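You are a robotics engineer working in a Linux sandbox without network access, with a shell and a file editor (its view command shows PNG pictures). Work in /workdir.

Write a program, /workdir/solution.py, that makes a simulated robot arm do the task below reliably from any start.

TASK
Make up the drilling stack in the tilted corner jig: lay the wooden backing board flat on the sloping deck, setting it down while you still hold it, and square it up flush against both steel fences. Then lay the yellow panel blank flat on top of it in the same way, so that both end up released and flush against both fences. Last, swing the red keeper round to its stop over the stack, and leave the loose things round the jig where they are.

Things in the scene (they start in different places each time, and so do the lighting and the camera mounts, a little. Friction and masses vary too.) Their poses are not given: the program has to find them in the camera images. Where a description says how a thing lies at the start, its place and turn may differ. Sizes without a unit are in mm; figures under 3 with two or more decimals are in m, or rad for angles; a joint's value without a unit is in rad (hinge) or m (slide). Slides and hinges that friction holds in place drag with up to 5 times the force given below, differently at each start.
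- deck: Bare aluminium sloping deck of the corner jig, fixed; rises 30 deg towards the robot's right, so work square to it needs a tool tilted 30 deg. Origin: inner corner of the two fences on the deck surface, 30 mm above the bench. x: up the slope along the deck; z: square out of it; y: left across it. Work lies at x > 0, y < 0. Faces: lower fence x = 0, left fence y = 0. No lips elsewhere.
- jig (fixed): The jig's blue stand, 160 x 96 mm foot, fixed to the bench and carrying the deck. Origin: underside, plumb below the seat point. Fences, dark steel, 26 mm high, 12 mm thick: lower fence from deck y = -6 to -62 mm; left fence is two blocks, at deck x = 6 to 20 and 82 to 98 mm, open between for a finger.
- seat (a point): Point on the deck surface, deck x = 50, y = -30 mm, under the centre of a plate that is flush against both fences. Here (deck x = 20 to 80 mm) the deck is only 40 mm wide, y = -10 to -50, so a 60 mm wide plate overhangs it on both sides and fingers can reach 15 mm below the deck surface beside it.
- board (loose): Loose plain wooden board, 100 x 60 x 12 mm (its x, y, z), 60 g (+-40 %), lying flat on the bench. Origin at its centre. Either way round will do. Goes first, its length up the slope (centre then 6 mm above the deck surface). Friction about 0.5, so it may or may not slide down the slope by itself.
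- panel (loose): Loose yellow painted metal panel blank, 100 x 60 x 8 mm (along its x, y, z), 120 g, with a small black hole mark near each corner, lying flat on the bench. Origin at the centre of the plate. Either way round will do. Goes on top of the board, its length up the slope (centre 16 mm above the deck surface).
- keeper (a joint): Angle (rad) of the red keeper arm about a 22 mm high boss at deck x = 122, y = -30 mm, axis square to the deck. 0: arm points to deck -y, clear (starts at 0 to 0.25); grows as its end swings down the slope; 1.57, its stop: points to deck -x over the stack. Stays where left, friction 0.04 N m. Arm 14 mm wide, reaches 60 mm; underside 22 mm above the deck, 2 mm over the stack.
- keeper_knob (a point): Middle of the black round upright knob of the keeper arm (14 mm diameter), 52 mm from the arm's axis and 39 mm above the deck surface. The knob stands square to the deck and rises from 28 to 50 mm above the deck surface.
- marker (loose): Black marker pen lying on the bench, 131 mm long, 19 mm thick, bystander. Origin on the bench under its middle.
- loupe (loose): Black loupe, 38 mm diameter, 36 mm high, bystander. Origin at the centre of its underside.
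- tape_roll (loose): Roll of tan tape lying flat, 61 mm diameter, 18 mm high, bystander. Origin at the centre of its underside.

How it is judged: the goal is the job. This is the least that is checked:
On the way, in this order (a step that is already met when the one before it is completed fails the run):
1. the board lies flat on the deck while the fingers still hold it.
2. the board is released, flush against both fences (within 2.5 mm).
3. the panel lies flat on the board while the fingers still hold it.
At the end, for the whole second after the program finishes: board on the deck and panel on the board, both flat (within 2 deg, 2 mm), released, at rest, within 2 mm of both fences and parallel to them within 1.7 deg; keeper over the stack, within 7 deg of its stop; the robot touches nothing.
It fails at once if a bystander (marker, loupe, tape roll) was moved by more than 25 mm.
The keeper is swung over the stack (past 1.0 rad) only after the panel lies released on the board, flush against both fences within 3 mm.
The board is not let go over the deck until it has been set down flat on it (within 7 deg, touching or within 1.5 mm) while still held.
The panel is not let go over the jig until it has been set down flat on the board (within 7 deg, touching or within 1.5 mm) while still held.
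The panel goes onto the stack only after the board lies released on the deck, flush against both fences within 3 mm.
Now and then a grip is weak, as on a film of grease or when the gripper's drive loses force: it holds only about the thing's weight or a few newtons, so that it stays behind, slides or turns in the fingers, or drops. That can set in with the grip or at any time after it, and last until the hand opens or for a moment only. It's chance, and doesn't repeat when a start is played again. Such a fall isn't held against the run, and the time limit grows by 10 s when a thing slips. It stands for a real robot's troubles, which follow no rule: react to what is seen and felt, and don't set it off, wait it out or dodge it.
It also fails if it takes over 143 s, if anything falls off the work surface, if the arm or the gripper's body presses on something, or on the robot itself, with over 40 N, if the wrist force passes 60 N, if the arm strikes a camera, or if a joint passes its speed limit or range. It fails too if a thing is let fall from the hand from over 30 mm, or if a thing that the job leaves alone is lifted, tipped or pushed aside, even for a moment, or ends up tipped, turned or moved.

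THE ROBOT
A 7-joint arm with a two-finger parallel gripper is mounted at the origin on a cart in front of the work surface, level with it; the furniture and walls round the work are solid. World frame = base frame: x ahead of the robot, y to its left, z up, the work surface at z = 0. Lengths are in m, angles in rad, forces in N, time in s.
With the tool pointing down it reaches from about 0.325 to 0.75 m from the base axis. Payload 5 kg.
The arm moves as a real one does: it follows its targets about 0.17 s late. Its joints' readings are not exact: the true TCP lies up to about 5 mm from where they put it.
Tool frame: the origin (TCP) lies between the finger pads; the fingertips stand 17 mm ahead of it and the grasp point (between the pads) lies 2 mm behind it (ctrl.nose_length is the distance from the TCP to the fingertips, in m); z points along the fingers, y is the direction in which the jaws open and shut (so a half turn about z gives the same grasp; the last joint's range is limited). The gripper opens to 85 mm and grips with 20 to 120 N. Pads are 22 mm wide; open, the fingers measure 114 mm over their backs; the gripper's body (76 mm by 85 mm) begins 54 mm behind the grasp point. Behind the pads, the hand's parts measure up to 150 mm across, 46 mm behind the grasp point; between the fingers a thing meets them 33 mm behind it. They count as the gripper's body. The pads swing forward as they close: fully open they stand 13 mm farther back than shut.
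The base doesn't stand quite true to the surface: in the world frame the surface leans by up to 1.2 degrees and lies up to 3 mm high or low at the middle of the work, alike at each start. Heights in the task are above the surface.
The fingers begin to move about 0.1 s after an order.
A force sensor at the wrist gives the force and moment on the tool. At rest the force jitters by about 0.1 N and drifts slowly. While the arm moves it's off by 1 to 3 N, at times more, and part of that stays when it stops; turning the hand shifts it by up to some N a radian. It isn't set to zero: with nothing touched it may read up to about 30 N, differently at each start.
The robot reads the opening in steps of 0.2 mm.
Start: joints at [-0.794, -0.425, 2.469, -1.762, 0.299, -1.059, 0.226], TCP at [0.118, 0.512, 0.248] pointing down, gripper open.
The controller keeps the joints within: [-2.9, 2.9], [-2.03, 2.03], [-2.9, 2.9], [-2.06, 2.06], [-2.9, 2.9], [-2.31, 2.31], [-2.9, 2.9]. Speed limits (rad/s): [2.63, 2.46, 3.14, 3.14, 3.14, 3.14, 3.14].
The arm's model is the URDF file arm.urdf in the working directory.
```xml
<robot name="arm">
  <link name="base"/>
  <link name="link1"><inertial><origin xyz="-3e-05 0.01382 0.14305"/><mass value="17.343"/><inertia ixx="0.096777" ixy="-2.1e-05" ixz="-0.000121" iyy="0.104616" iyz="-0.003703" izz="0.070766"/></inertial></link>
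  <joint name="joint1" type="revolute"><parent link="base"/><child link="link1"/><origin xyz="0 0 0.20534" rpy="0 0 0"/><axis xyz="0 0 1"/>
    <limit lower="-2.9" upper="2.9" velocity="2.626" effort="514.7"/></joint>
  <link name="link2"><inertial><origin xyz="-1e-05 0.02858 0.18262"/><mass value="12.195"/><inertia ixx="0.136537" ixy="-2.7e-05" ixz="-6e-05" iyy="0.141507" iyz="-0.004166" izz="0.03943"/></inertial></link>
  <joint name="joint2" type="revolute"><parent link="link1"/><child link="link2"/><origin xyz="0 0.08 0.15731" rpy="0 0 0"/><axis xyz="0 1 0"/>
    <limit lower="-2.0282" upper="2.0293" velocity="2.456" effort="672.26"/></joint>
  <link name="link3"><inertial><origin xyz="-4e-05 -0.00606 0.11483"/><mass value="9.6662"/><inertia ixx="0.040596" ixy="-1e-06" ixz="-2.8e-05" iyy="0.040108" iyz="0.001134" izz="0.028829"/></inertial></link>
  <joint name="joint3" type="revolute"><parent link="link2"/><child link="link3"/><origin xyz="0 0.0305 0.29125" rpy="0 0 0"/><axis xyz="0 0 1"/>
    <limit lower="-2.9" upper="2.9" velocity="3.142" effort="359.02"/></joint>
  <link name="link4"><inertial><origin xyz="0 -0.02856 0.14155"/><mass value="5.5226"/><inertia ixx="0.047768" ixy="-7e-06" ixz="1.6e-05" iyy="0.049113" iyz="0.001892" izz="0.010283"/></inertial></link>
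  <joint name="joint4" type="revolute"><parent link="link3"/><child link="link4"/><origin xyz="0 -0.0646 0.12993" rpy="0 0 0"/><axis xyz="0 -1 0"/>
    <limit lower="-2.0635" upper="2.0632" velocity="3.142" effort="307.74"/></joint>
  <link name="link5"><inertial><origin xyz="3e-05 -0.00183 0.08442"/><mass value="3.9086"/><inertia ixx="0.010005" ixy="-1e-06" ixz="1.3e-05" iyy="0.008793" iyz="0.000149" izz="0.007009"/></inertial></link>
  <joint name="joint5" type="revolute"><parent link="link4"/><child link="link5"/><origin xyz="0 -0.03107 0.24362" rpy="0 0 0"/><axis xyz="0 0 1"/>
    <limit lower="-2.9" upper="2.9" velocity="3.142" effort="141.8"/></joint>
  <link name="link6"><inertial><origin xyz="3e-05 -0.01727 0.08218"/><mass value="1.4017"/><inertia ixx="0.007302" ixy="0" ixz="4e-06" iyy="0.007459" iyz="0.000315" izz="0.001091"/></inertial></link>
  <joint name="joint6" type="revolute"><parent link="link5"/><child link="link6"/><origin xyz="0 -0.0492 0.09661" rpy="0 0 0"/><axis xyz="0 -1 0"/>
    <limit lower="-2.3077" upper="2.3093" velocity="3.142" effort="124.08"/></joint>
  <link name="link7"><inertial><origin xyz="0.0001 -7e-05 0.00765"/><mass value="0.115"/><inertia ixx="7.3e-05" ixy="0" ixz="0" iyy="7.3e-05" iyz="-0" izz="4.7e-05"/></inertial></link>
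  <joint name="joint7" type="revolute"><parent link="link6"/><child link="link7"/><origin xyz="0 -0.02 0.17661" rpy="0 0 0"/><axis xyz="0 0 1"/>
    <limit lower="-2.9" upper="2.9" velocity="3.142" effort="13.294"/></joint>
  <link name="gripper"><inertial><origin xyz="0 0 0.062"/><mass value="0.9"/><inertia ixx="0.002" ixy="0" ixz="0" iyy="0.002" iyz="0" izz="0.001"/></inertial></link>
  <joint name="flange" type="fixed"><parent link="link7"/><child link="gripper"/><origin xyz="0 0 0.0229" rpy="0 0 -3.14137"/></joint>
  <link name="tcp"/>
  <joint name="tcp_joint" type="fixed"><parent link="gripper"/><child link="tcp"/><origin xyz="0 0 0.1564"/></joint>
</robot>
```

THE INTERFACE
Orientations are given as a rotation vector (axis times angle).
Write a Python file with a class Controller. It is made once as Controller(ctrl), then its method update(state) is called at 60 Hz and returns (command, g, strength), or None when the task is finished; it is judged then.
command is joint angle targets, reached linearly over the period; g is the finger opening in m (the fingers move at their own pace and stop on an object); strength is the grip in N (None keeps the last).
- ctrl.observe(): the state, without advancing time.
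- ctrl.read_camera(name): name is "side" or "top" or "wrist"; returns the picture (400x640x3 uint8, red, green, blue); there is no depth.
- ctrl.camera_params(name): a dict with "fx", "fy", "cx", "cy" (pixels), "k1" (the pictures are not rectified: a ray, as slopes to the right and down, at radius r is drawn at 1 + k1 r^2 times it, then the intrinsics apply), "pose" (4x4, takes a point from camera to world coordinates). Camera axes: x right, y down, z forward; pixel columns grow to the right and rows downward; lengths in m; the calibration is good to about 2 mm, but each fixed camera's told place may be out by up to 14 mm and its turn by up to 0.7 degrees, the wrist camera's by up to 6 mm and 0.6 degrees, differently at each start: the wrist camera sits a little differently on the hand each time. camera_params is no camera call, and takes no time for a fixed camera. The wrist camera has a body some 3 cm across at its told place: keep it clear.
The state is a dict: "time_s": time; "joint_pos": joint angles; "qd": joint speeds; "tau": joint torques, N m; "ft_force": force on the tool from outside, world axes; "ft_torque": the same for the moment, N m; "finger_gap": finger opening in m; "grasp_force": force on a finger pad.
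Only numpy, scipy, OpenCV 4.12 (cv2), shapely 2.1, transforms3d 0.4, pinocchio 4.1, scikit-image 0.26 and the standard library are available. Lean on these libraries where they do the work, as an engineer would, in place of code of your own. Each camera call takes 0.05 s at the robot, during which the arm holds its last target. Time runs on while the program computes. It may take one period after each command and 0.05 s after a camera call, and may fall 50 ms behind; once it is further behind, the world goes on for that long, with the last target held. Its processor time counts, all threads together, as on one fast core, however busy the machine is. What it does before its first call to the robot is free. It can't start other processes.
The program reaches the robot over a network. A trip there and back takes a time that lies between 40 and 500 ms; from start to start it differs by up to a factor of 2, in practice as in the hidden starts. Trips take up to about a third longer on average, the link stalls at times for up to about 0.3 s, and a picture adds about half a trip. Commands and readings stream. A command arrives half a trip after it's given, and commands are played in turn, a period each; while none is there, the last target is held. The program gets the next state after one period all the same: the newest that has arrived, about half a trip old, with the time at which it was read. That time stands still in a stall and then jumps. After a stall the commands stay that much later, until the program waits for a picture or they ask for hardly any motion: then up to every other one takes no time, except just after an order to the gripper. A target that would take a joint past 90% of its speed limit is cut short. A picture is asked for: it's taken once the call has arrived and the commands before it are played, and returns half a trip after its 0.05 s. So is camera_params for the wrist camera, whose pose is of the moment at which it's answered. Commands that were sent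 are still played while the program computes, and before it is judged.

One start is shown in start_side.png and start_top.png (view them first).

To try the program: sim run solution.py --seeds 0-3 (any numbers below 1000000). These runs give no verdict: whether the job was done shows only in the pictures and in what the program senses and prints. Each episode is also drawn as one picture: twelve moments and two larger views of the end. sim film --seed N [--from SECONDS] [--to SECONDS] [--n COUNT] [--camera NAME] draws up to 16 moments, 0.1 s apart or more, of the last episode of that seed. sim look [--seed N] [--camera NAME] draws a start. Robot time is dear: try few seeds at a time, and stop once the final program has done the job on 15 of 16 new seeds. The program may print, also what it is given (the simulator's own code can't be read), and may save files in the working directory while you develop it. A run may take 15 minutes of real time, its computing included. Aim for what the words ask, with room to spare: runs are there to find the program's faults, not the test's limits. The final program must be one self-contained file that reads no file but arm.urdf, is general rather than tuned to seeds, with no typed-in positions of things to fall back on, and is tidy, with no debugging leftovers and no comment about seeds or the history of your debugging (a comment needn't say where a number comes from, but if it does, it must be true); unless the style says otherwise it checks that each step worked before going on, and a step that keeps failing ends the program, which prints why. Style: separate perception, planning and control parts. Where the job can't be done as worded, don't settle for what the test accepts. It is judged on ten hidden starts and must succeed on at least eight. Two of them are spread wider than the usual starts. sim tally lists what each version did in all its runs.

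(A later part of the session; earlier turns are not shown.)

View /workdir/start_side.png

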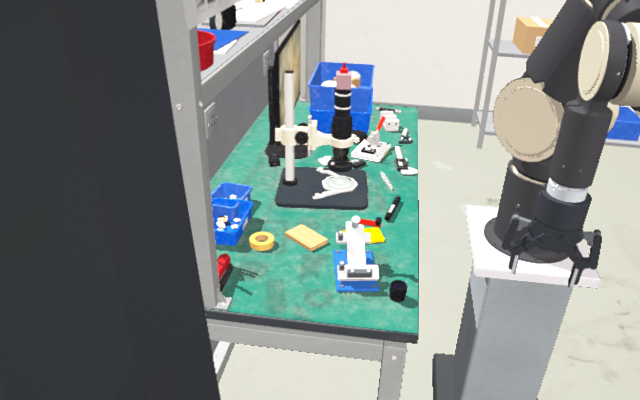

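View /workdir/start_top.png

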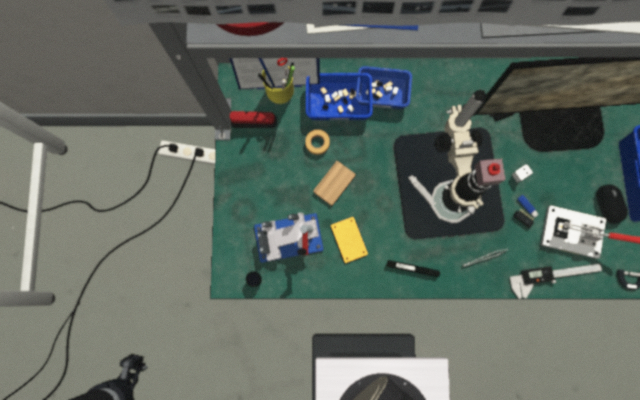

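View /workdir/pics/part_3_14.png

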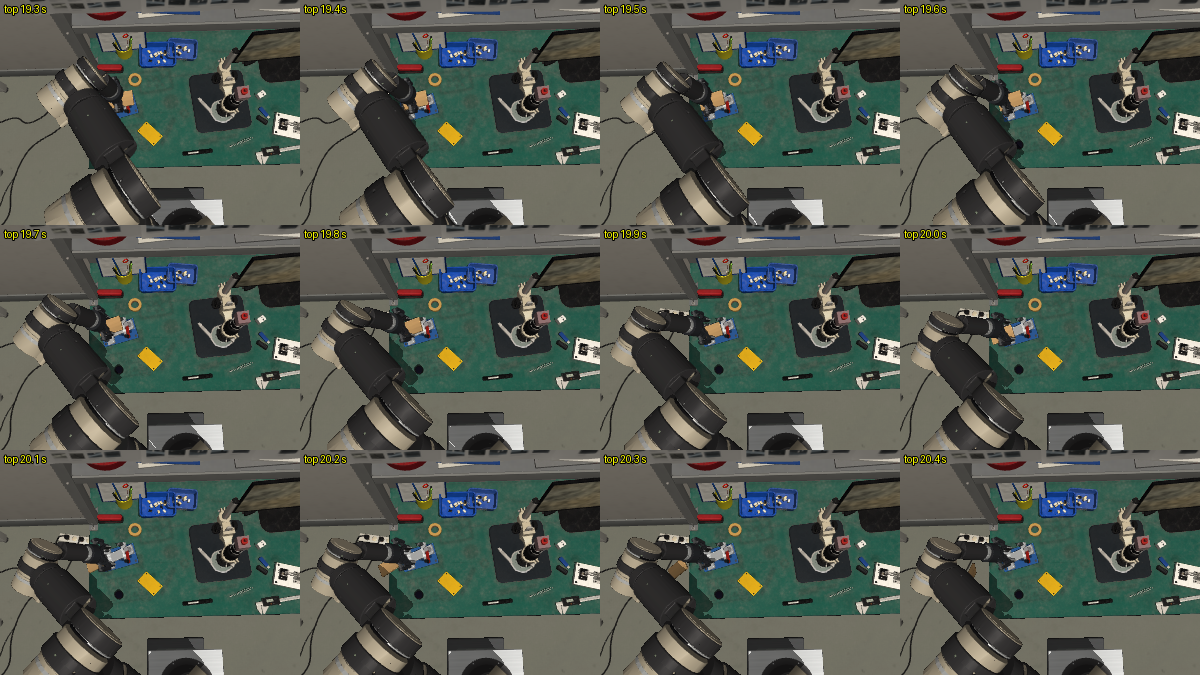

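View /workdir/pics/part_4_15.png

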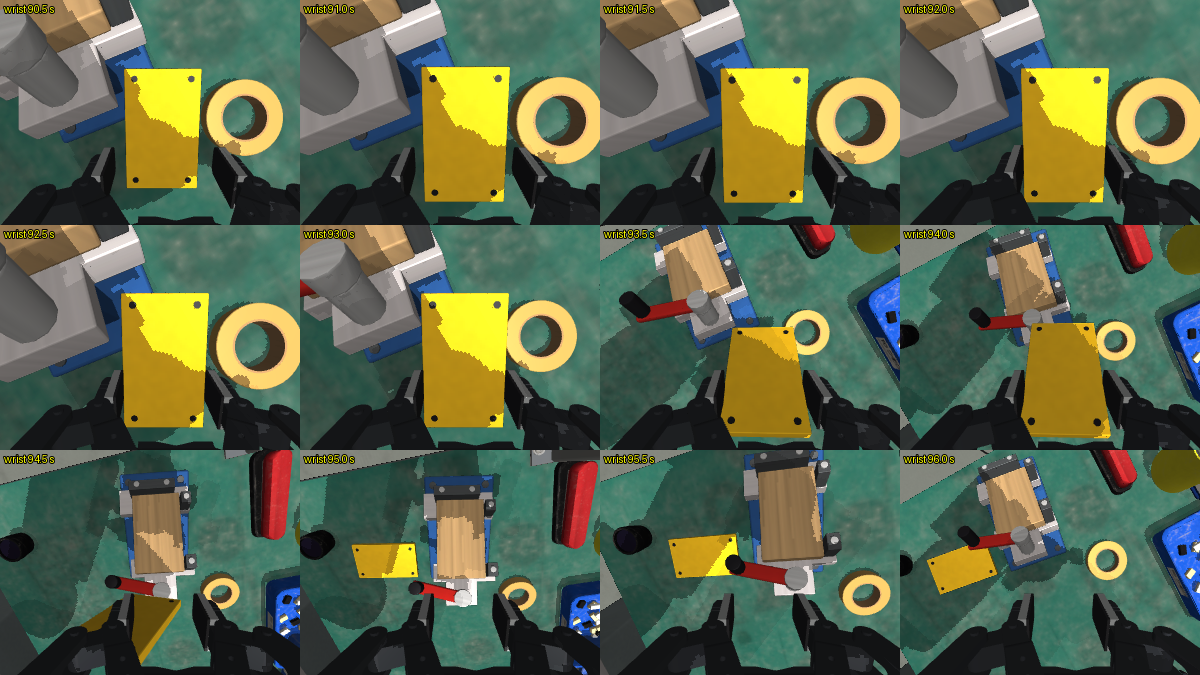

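```bash
cd /workdir; wc -l solution.py; sed -n 1,420p solution.py
```

```bash
cd /workdir; sed -n 420,820p solution.py
```

```bash
cd /workdir; sed -n 820,1300p solution.py
```

```bash
cd /workdir; cat wrap.py inj.py off.py show.py; sim tally
```

```text
1439 solution.py
"""Makes up the drilling stack in the tilted corner jig and closes the keeper.

The top camera gives rough places. The wrist camera, calibrated on the finger pads, gives
exact ones by fitting box models to edges. The last millimetres are felt with the force sensor.

Parts: models, perception, planning, control, task. Poses are 4x4 matrices in metres;
the sizes in the models are written in millimetres.
"""
import itertools
from dataclasses import dataclass

import cv2
import numpy as np
import pinocchio as pin
from numpy.linalg import inv, norm
from scipy.interpolate import CubicSpline
from scipy.ndimage import uniform_filter1d

MM = 1e-3
DEG = np.pi / 180
DT = 1 / 60


class Failure(Exception):
    """The job can't go on."""


class Retry(Exception):
    """A step didn't work, but it can be tried again."""


# ------------------------------------------------------------------ geometry

def pose(rotation=np.eye(3), position=(0, 0, 0)):
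    T = np.eye(4)
    T[:3, :3], T[:3, 3] = rotation, position
    return T


def shift(x=0.0, y=0.0, z=0.0):
    return pose(position=(x, y, z))


def turn(axis, angle):
    return pose(pin.exp3(np.eye(3)['xyz'.index(axis)] * angle))


def nudge(T, step):
    """T moved by (translation, rotation vector) in its own frame."""
    return T @ pose(pin.exp3(step[3:]), step[:3])


def difference(A, B):
    """The step that nudges A to B."""
    D = inv(A) @ B
    return np.r_[D[:3, 3], pin.log3(D[:3, :3])]


def is_close(A, B, distance, angle):
    step = difference(A, B)
    return norm(step[:3]) < distance and norm(step[3:]) < angle


def apply(T, points):
    return np.asarray(points) @ T[:3, :3].T + T[:3, 3]


def unit(v):
    return v / (norm(v, axis=-1, keepdims=True) + 1e-12)


def angle_between(a, b):
    return np.arccos(np.clip(unit(a) @ unit(b), -1, 1))


def frame_on(normal, origin):
    """A frame whose z is the given normal, turned from the world's as little as can be."""
    return pose(pin.Quaternion.FromTwoVectors(UP, np.asarray(normal, float)).matrix(), origin)


UP = np.array([0.0, 0.0, 1.0])
FLIP = turn('x', np.pi)
HALF_TURN = turn('z', np.pi)


# -------------------------------------------------------------------- models

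HIDDEN, BENCH, ALUMINIUM, STEEL, WOOD, YELLOW, RUBBER, BLUE = range(-1, 7)


class Box:
    """A box given by its ranges in mm. Edges next to HIDDEN boxes are not measured."""

    def __init__(self, x, y, z, material=HIDDEN, frame=np.eye(4), rounding=0.0):
        ranges = np.array([x, y, z], float) * MM
        self.half = np.abs(ranges[:, 1] - ranges[:, 0]) / 2
        self.pose = frame @ shift(*ranges.mean(1))
        self.material = material
        self.rounding = rounding * MM

    def corners(self):
        return apply(self.pose, np.array(list(itertools.product((-1, 1), repeat=3))) * self.half)

    def edges(self, step=2 * MM):
        """Points along the edges, the edges' directions and their outward diagonals."""
        rows = []
        for axis in range(3):
            count = max(1, int(2 * self.half[axis] / step))
            along = (np.arange(count) + 0.5) / count * 2 - 1
            for signs in itertools.product((-1, 1), repeat=2):
                outward = np.tile(np.roll((0, *signs), axis), (count, 1))
                direction = np.tile(np.eye(3)[axis], (count, 1))
                rows.append(((outward + direction * along[:, None]) * self.half, direction, outward))
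        points, directions, outwards = (np.vstack(part) for part in zip(*rows))
        R = self.pose[:3, :3]
        return apply(self.pose, points), directions @ R.T, outwards @ R.T

    def surface(self, step):
        axes = [np.linspace(-1, 1, int(2 * h / step) + 2) for h in self.half]
        grid = np.stack(np.meshgrid(*axes), -1).reshape(-1, 3)
        return apply(self.pose, grid[np.abs(grid).max(1) == 1] * self.half)

    def distance(self, points):
        """Signed distance of points from the box."""
        excess = np.abs(apply(inv(self.pose), points)) - self.half
        return norm(np.maximum(excess, 0), axis=1) + np.minimum(excess.max(1), 0)


def placed(boxes, T):
    """A scene is a list of (box, pose of the box's model)."""
    return [(box, T) for box in boxes]


SLOPE = 30 * DEG
SEAT = np.array([50, -30, 0]) * MM
DECK_ON_FOOT = shift(-SEAT[0] * np.cos(SLOPE), -SEAT[1], 30 * MM) @ turn('y', -SLOPE)
FOOT_IN_DECK = inv(DECK_ON_FOOT)
KEEPER_AXIS = shift(122 * MM, -30 * MM)
KEEPER_OPEN, KEEPER_IN_THE_WAY, KEEPER_STOP = 0.1, 0.32, 1.57
KNOB_RADIUS, KNOB_ARM = 7 * MM, 52 * MM

# The deck's outline is as the wrist camera sees it, just inside its shaded edges.
JIG = [
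    Box((-13.4, 19.85), (-77.65, 13.65), (-11.75, 0), ALUMINIUM),
    Box((80.5, 103.7), (-65.65, 13.65), (-11.75, 0), ALUMINIUM),
    Box((0, 133.8), (-49.7, -10.35), (-11.75, 0), ALUMINIUM),
    Box((-12, 0), (-62, -6), (0, 26), STEEL, rounding=1),
    Box((6, 20), (0, 12), (0, 26), STEEL, rounding=1),
    Box((82, 98), (0, 12), (0, 26), STEEL, rounding=1),
    Box((111, 133), (-41, -19), (0, 33)),
]
STAND = [
    Box((-80, 80), (-48, 48), (0, 8), BLUE, FOOT_IN_DECK),
    Box((-40, -15), (-18, 18), (8, 24), BLUE, FOOT_IN_DECK),
    Box((20, 55), (-18, 18), (8, 60), BLUE, FOOT_IN_DECK),
]


def keeper_frame(angle):
    """Frame on the keeper's axis, in the deck's frame; the arm points along its -y."""
    return KEEPER_AXIS @ turn('z', -angle)


def keeper_boxes(angle):
    frame = keeper_frame(angle)
    return [Box((-9, 9), (-62, 0), (21.5, 30), frame=frame), Box((-9, 9), (-61, -43), (22, 51), frame=frame)]


PLATE_LENGTH, PLATE_WIDTH = 100 * MM, 60 * MM


class Plate:
    """A loose plate and what is known of it."""

    def __init__(self, name, material, thickness, base, tip_height, shading):
        self.name, self.material = name, material
        self.thickness = thickness * MM
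        self.tip_height = tip_height * MM  # of the fingertips over its underside when gripped
        seen = np.array([50, 30, thickness / 2]) - shading  # shaded edges make it look a little small
        self.box = Box(*zip(-seen, seen), material, rounding=0.8)
        self.seat = shift(SEAT[0], SEAT[1], (base + thickness / 2) * MM)  # in the deck's frame
        self.pose = None  # where it lies; None when held or lost
        self.home = None  # where it lay on the bench at the start
        self.stacked = False


def tip_reach(gap):
    """How far the fingertips stand ahead of the TCP at a given opening."""
    return np.interp(gap / MM, (0, 30, 60, 74, 85), (17, 16.6, 11.9, 8.15, 4.17)) * MM


def finger_boxes(gap):
    """The palm and the fingers, in the tool frame."""
    tip, inner = tip_reach(gap) / MM, gap / 2 / MM
    boxes = [Box((-23, 23), (-43, 43), (-100, -54))]
    for side in (1, -1):
        boxes += [Box((-11, 11), (side * inner, side * (inner + 8)), (tip - 38, tip), RUBBER),
                  Box((-9, 9), (side * (inner + 4), side * (inner + 15)), (tip - 50, tip - 7)),
                  Box((-19, 19), (side * (inner - 8), side * (inner + 33)), (-100, tip - 54))]
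    return boxes


def pad_strip_edges(gap):
    """Points and directions of the edges of the grey strips on the pads' sides (tool frame)."""
    inner, outer = gap / 2 + 1.63 * MM, gap / 2 + 6.6 * MM
    end = tip_reach(gap) - 3.5 * MM
    long_edges = [(11 * MM, side * y, end - back) for side in (1, -1) for y in (inner, outer)
                  for back in np.linspace(3, 29, 14) * MM]
    end_edges = [(11 * MM, side * y, end) for side in (1, -1)
                 for y in np.linspace(inner + 1.2 * MM, outer - 1.2 * MM, 8)]
    directions = [(0, 0, 1)] * len(long_edges) + [(0, 1, 0)] * len(end_edges)
    return np.array(long_edges + end_edges), np.array(directions, float)


def hand_points(gap, mount):
    """Points on the skin of the hand and of its camera, in the tool frame."""
    bulk = [Box((-38, 38), (-43, 43), (-160, -56)), Box((-18, 18), (-18, 18), (-18, 18), frame=mount)]
    return np.vstack([box.surface(6 * MM) for box in finger_boxes(gap)] + [box.surface(12 * MM) for box in bulk])


# ---------------------------------------------------------------- perception

class View:
    """A picture, its camera's calibration and, for the wrist camera, the state of the hand."""

    GAMMA = 2.2

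    def __init__(self, image, params, camera, tool=None, gap=None):
        self.image, self.camera, self.tool, self.gap = image, camera, tool, gap
        self.focal = np.array([params['fx'], params['fy']])
        self.centre = np.array([params['cx'], params['cy']])
        self.k1 = params['k1']
        self.size = np.array(image.shape[1::-1])
        self.linear = cv2.LUT(image, np.linspace(0, 1, 256, dtype=np.float32) ** self.GAMMA)
        self.log = cv2.split(np.log(cv2.GaussianBlur(image, (3, 3), 0).astype(np.float32) + 4))

    def project(self, points):
        """Pixels of points given in the world."""
        local = apply(inv(self.camera), points)
        slopes = local[..., :2] / np.maximum(local[..., 2:], 1 * MM)
        radius2 = np.minimum((slopes ** 2).sum(-1, keepdims=True), 2)
        return slopes * (1 + self.k1 * radius2) * self.focal + self.centre

    def rays(self, pixels):
        drawn = slopes = (pixels - self.centre) / self.focal
        for _ in range(6):
            slopes = drawn / (1 + self.k1 * (slopes ** 2).sum(-1, keepdims=True))
        return unit(np.c_[slopes, np.ones(len(slopes))]) @ self.camera[:3, :3].T

    def on_plane(self, pixels, plane):
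        """Where the pixels' rays meet the xy plane of a frame, in that frame."""
        eye, rays = apply(inv(plane), self.camera[:3, 3]), self.rays(pixels) @ plane[:3, :3]
        return eye[:2] - rays[:, :2] * eye[2] / rays[:, 2:]

    def inside(self, pixels, margin=0):
        return ((pixels >= margin) & (pixels <= self.size - 1 - margin)).all(-1)

    def lookup(self, layer, pixels):
        index = np.clip(np.round(pixels), 0, self.size - 1).astype(int)
        return layer[index[..., 1], index[..., 0]]

    def fingers(self):
        return [] if self.tool is None else placed(finger_boxes(self.gap), self.tool)

    def mask(self, material):
        """Pixels of a material, told mostly by colour ratios, which shadows hardly change."""
        r, g, b = self.log
        warm = (r - b > 0.27) & (r - g > -0.15) & (r - g < 0.55) & (r > np.log(45))
        grey = (np.abs(r - g) < 0.14) & (np.abs(b - g) < 0.2)
        return {WOOD: warm & (g - b < 0.62), YELLOW: warm & (g - b >= 0.62),
                ALUMINIUM: grey & (g > np.log(85)), STEEL: grey & (g < np.log(105)),
                BLUE: (b - g > 0.22) & (b - r > 0.45), BENCH: (g - r > 0.12) & (g - b > -0.12)}[material]

    def red(self):
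        r, g, b = self.log
        return (r - g > 0.7) & (r - b > 0.7)

    def cast(self, scene, pixels):
        """Distance to and material of the first box that each pixel's ray meets."""
        rays = self.rays(pixels)
        depth, material = np.full(len(rays), np.inf), np.full(len(rays), BENCH)
        for box, T in scene:
            to_box = inv(T @ box.pose)
            eye, local = apply(to_box, self.camera[:3, 3])[:, None], to_box[:3, :3] @ rays.T + 1e-12
            low, high = (-box.half[:, None] - eye) / local, (box.half[:, None] - eye) / local
            enter, leave = np.minimum(low, high).max(0), np.maximum(low, high).min(0)
            hit = (enter < leave) & (enter > 0) & (enter < depth)
            depth[hit], material[hit] = enter[hit], box.material
        return depth, material

    def sees(self, scene, points):
        pixels = self.project(points)
        unhidden = self.cast(scene, pixels)[0] > norm(points - self.camera[:3, 3], axis=1) - 0.5 * MM
        return self.inside(pixels, 5) & unhidden

    def edge_normals(self, points, directions):
        return unit(self.project(points + directions * MM) - self.project(points))[:, ::-1] * (1, -1)

    def find_edges(self, pixels, normals, radius):
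        """The strongest change of colour along each normal, and whether it is strong enough."""
        steps = np.arange(-radius - 3, radius + 3.01, 0.5)
        grid = (pixels[:, None] + steps[:, None] * normals[:, None]).astype(np.float32)
        colour = cv2.remap(self.linear, grid, None, cv2.INTER_LINEAR, borderMode=cv2.BORDER_REPLICATE)
        log = np.log(colour ** (1 / self.GAMMA) + 0.03)
        feature = np.dstack([log.mean(-1) / 2, 2 * (log[..., 0] - log[..., 1]), 2 * (log[..., 2] - log[..., 1])])
        change, offsets = norm(feature[:, 9:-3] - feature[:, 3:-9], axis=-1), steps[6:-6]
        best = (change * (1 - 0.4 * (offsets / radius) ** 2)).argmax(1)
        rows = np.arange(len(best))
        window = colour[rows[:, None], best[:, None] + np.arange(1, 12)]
        contrast = window[:, -2:].mean(1) - window[:, :2].mean(1)
        rise = np.maximum(np.diff((window * contrast[:, None]).sum(-1), axis=1), 0)
        weight = (rise / (rise.max(1, keepdims=True) + 1e-12)) ** 2
        fine = weight @ np.arange(-2.25, 2.5, 0.5) / (weight.sum(1) + 1e-9)
        return pixels + normals * (offsets[best] + fine)[:, None], change[rows, best] > 0.25


@dataclass
class Fit:
    pose: np.ndarray
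    matched: np.ndarray  # for each edge point looked for, whether it was found where the pose puts it

    @property
    def quality(self):
        return self.matched.sum() / max(len(self.matched), 24)

    @property
    def support(self):
        return self.matched.sum() - (~self.matched).sum()


def spread(translation_mm, rotation_deg):
    """Standard deviations of a pose, along and about its own axes."""
    return np.r_[np.broadcast_to(translation_mm, 3) * MM, np.broadcast_to(rotation_deg, 3) * DEG]


def align(view, outline, guess, sigma, radii):
    """Robust fit of a pose to edges, sought within shrinking radii and then until the pose stays put.

    outline(pose) gives model points and their normals in the picture. sigma says how good the guess is.
    """
    T = guess
    for count, radius in enumerate(radii + (3,) * 5, 1):
        points, normals = outline(T)
        if len(points) < 12:
            return Fit(guess, np.zeros(len(points), bool))
        targets, found = view.find_edges(view.project(apply(T, points)), normals, radius)

        def residual(trial):
            return ((view.project(apply(trial, points)) - targets) * normals).sum(1)

        error = first_error = residual(T)
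        J = np.stack([(residual(nudge(T, axis * 1e-5)) - error) / 1e-5 for axis in np.eye(6)], 1)
        for _ in range(5):
            scale = max(0.6, 3 * np.median(np.abs(error)))
            weight = found / (1 + (error / scale) ** 2) ** 2 / max(1, scale) ** 2
            step = np.linalg.solve(J.T @ (J * weight[:, None]) + np.diag(sigma ** -2),
                                   J.T @ (weight * error) + difference(guess, T) / sigma ** 2)
            T = nudge(T, -step)
            error = residual(T)
        if count >= len(radii) and np.abs(error - first_error).max() < 0.25:
            break
    return Fit(T, found & (np.abs(error) < 1))


def fit_boxes(view, boxes, guess, others, sigma, radii=(10, 6, 4, 3)):
    """Fits a model by those of its edges that part two materials and that nothing hides."""
    parts = [(*box.edges(), box.rounding) for box in boxes if box.material != HIDDEN]
    points, directions, outwards = (np.vstack([part[i] for part in parts]) for i in range(3))
    rounding = np.concatenate([np.full(len(part[0]), part[3]) for part in parts])[:, None]
    others = list(others) + view.fingers()

    def outline(T):
        scene = placed(boxes, T) + others
        keep = np.flatnonzero(view.sees(scene, apply(T, points)))
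        world = apply(T, points[keep])
        pixels, normals = view.project(world), view.edge_normals(world, directions[keep] @ T[:3, :3].T)
        probes = np.vstack([pixels + normals * offset for offset in (-3, -0.15, 0.15, 3)])
        far_a, a, b, far_b = view.cast(scene, probes)[1].reshape(4, -1)
        clean = (a == far_a) & (b == far_b) & (a != b) & (a != HIDDEN) & (b != HIDDEN)
        keep = keep[clean]
        grazing = unit(np.cross(points[keep] - apply(inv(T), view.camera[:3, 3]), directions[keep]))
        grazing *= np.sign((grazing * outwards[keep]).sum(1, keepdims=True))
        return points[keep] + rounding[keep] * (grazing - outwards[keep]), normals[clean]

    return align(view, outline, guess, sigma, radii)


def calibrate_mount(view):
    """The wrist camera's pose on the hand, from the pads' grey strips; None if they aren't clear."""
    points, directions = pad_strip_edges(view.gap)
    is_end = directions[:, 1] == 1
    outward = np.sign(points[:, 1:2]) * (0, 1, 0)
    is_inner = ~is_end & (np.abs(points[:, 1]) < view.gap / 2 + 3 * MM)
    inward = np.where(is_end[:, None], (0, 0, -2), np.where(is_inner[:, None], outward, -outward)) * MM
    offsets = np.array(list(itertools.product(np.arange(-8, 8.1, 1) * MM, repeat=3)))[:, None]
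    r, g, b = view.log
    likeness = np.minimum(g, np.log(110)) - 3 * np.abs(r - g) - 2 * np.abs(b - g)
    on, off = (view.lookup(likeness, view.project(apply(view.tool, points + side * inward + offsets)))
               for side in (1, -1))
    guess = view.tool @ shift(*offsets[np.clip(on - off, -0.6, 0.6).sum(1).argmax(), 0])

    def outline(T):
        return points, view.edge_normals(apply(T, points), directions @ T[:3, :3].T)

    fit = align(view, outline, guess, spread(3, 0.6), (4, 3))
    if fit.quality < 0.78 or fit.matched[is_end].mean() < 0.5:
        return None
    return inv(fit.pose) @ view.camera


def search_jig(view, guess, reach, swing):
    """Slides and turns the jig's model over the bench to where its colours match best."""
    foot = guess @ FOOT_IN_DECK
    scene = placed(JIG + STAND + keeper_boxes(0.12), guess) + view.fingers()
    grid = np.stack(np.meshgrid(np.arange(-100, 101, 8), np.arange(-66, 67, 6), [25]), -1).reshape(-1, 3)
    pixels = view.project(apply(foot, grid * MM))
    depth, material = view.cast(scene, pixels)
    rays = view.rays(pixels)
    depth = np.where(np.isfinite(depth), depth, -view.camera[2, 3] / rays[:, 2])
    points = apply(inv(foot), view.camera[:3, 3] + rays * depth[:, None])
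```

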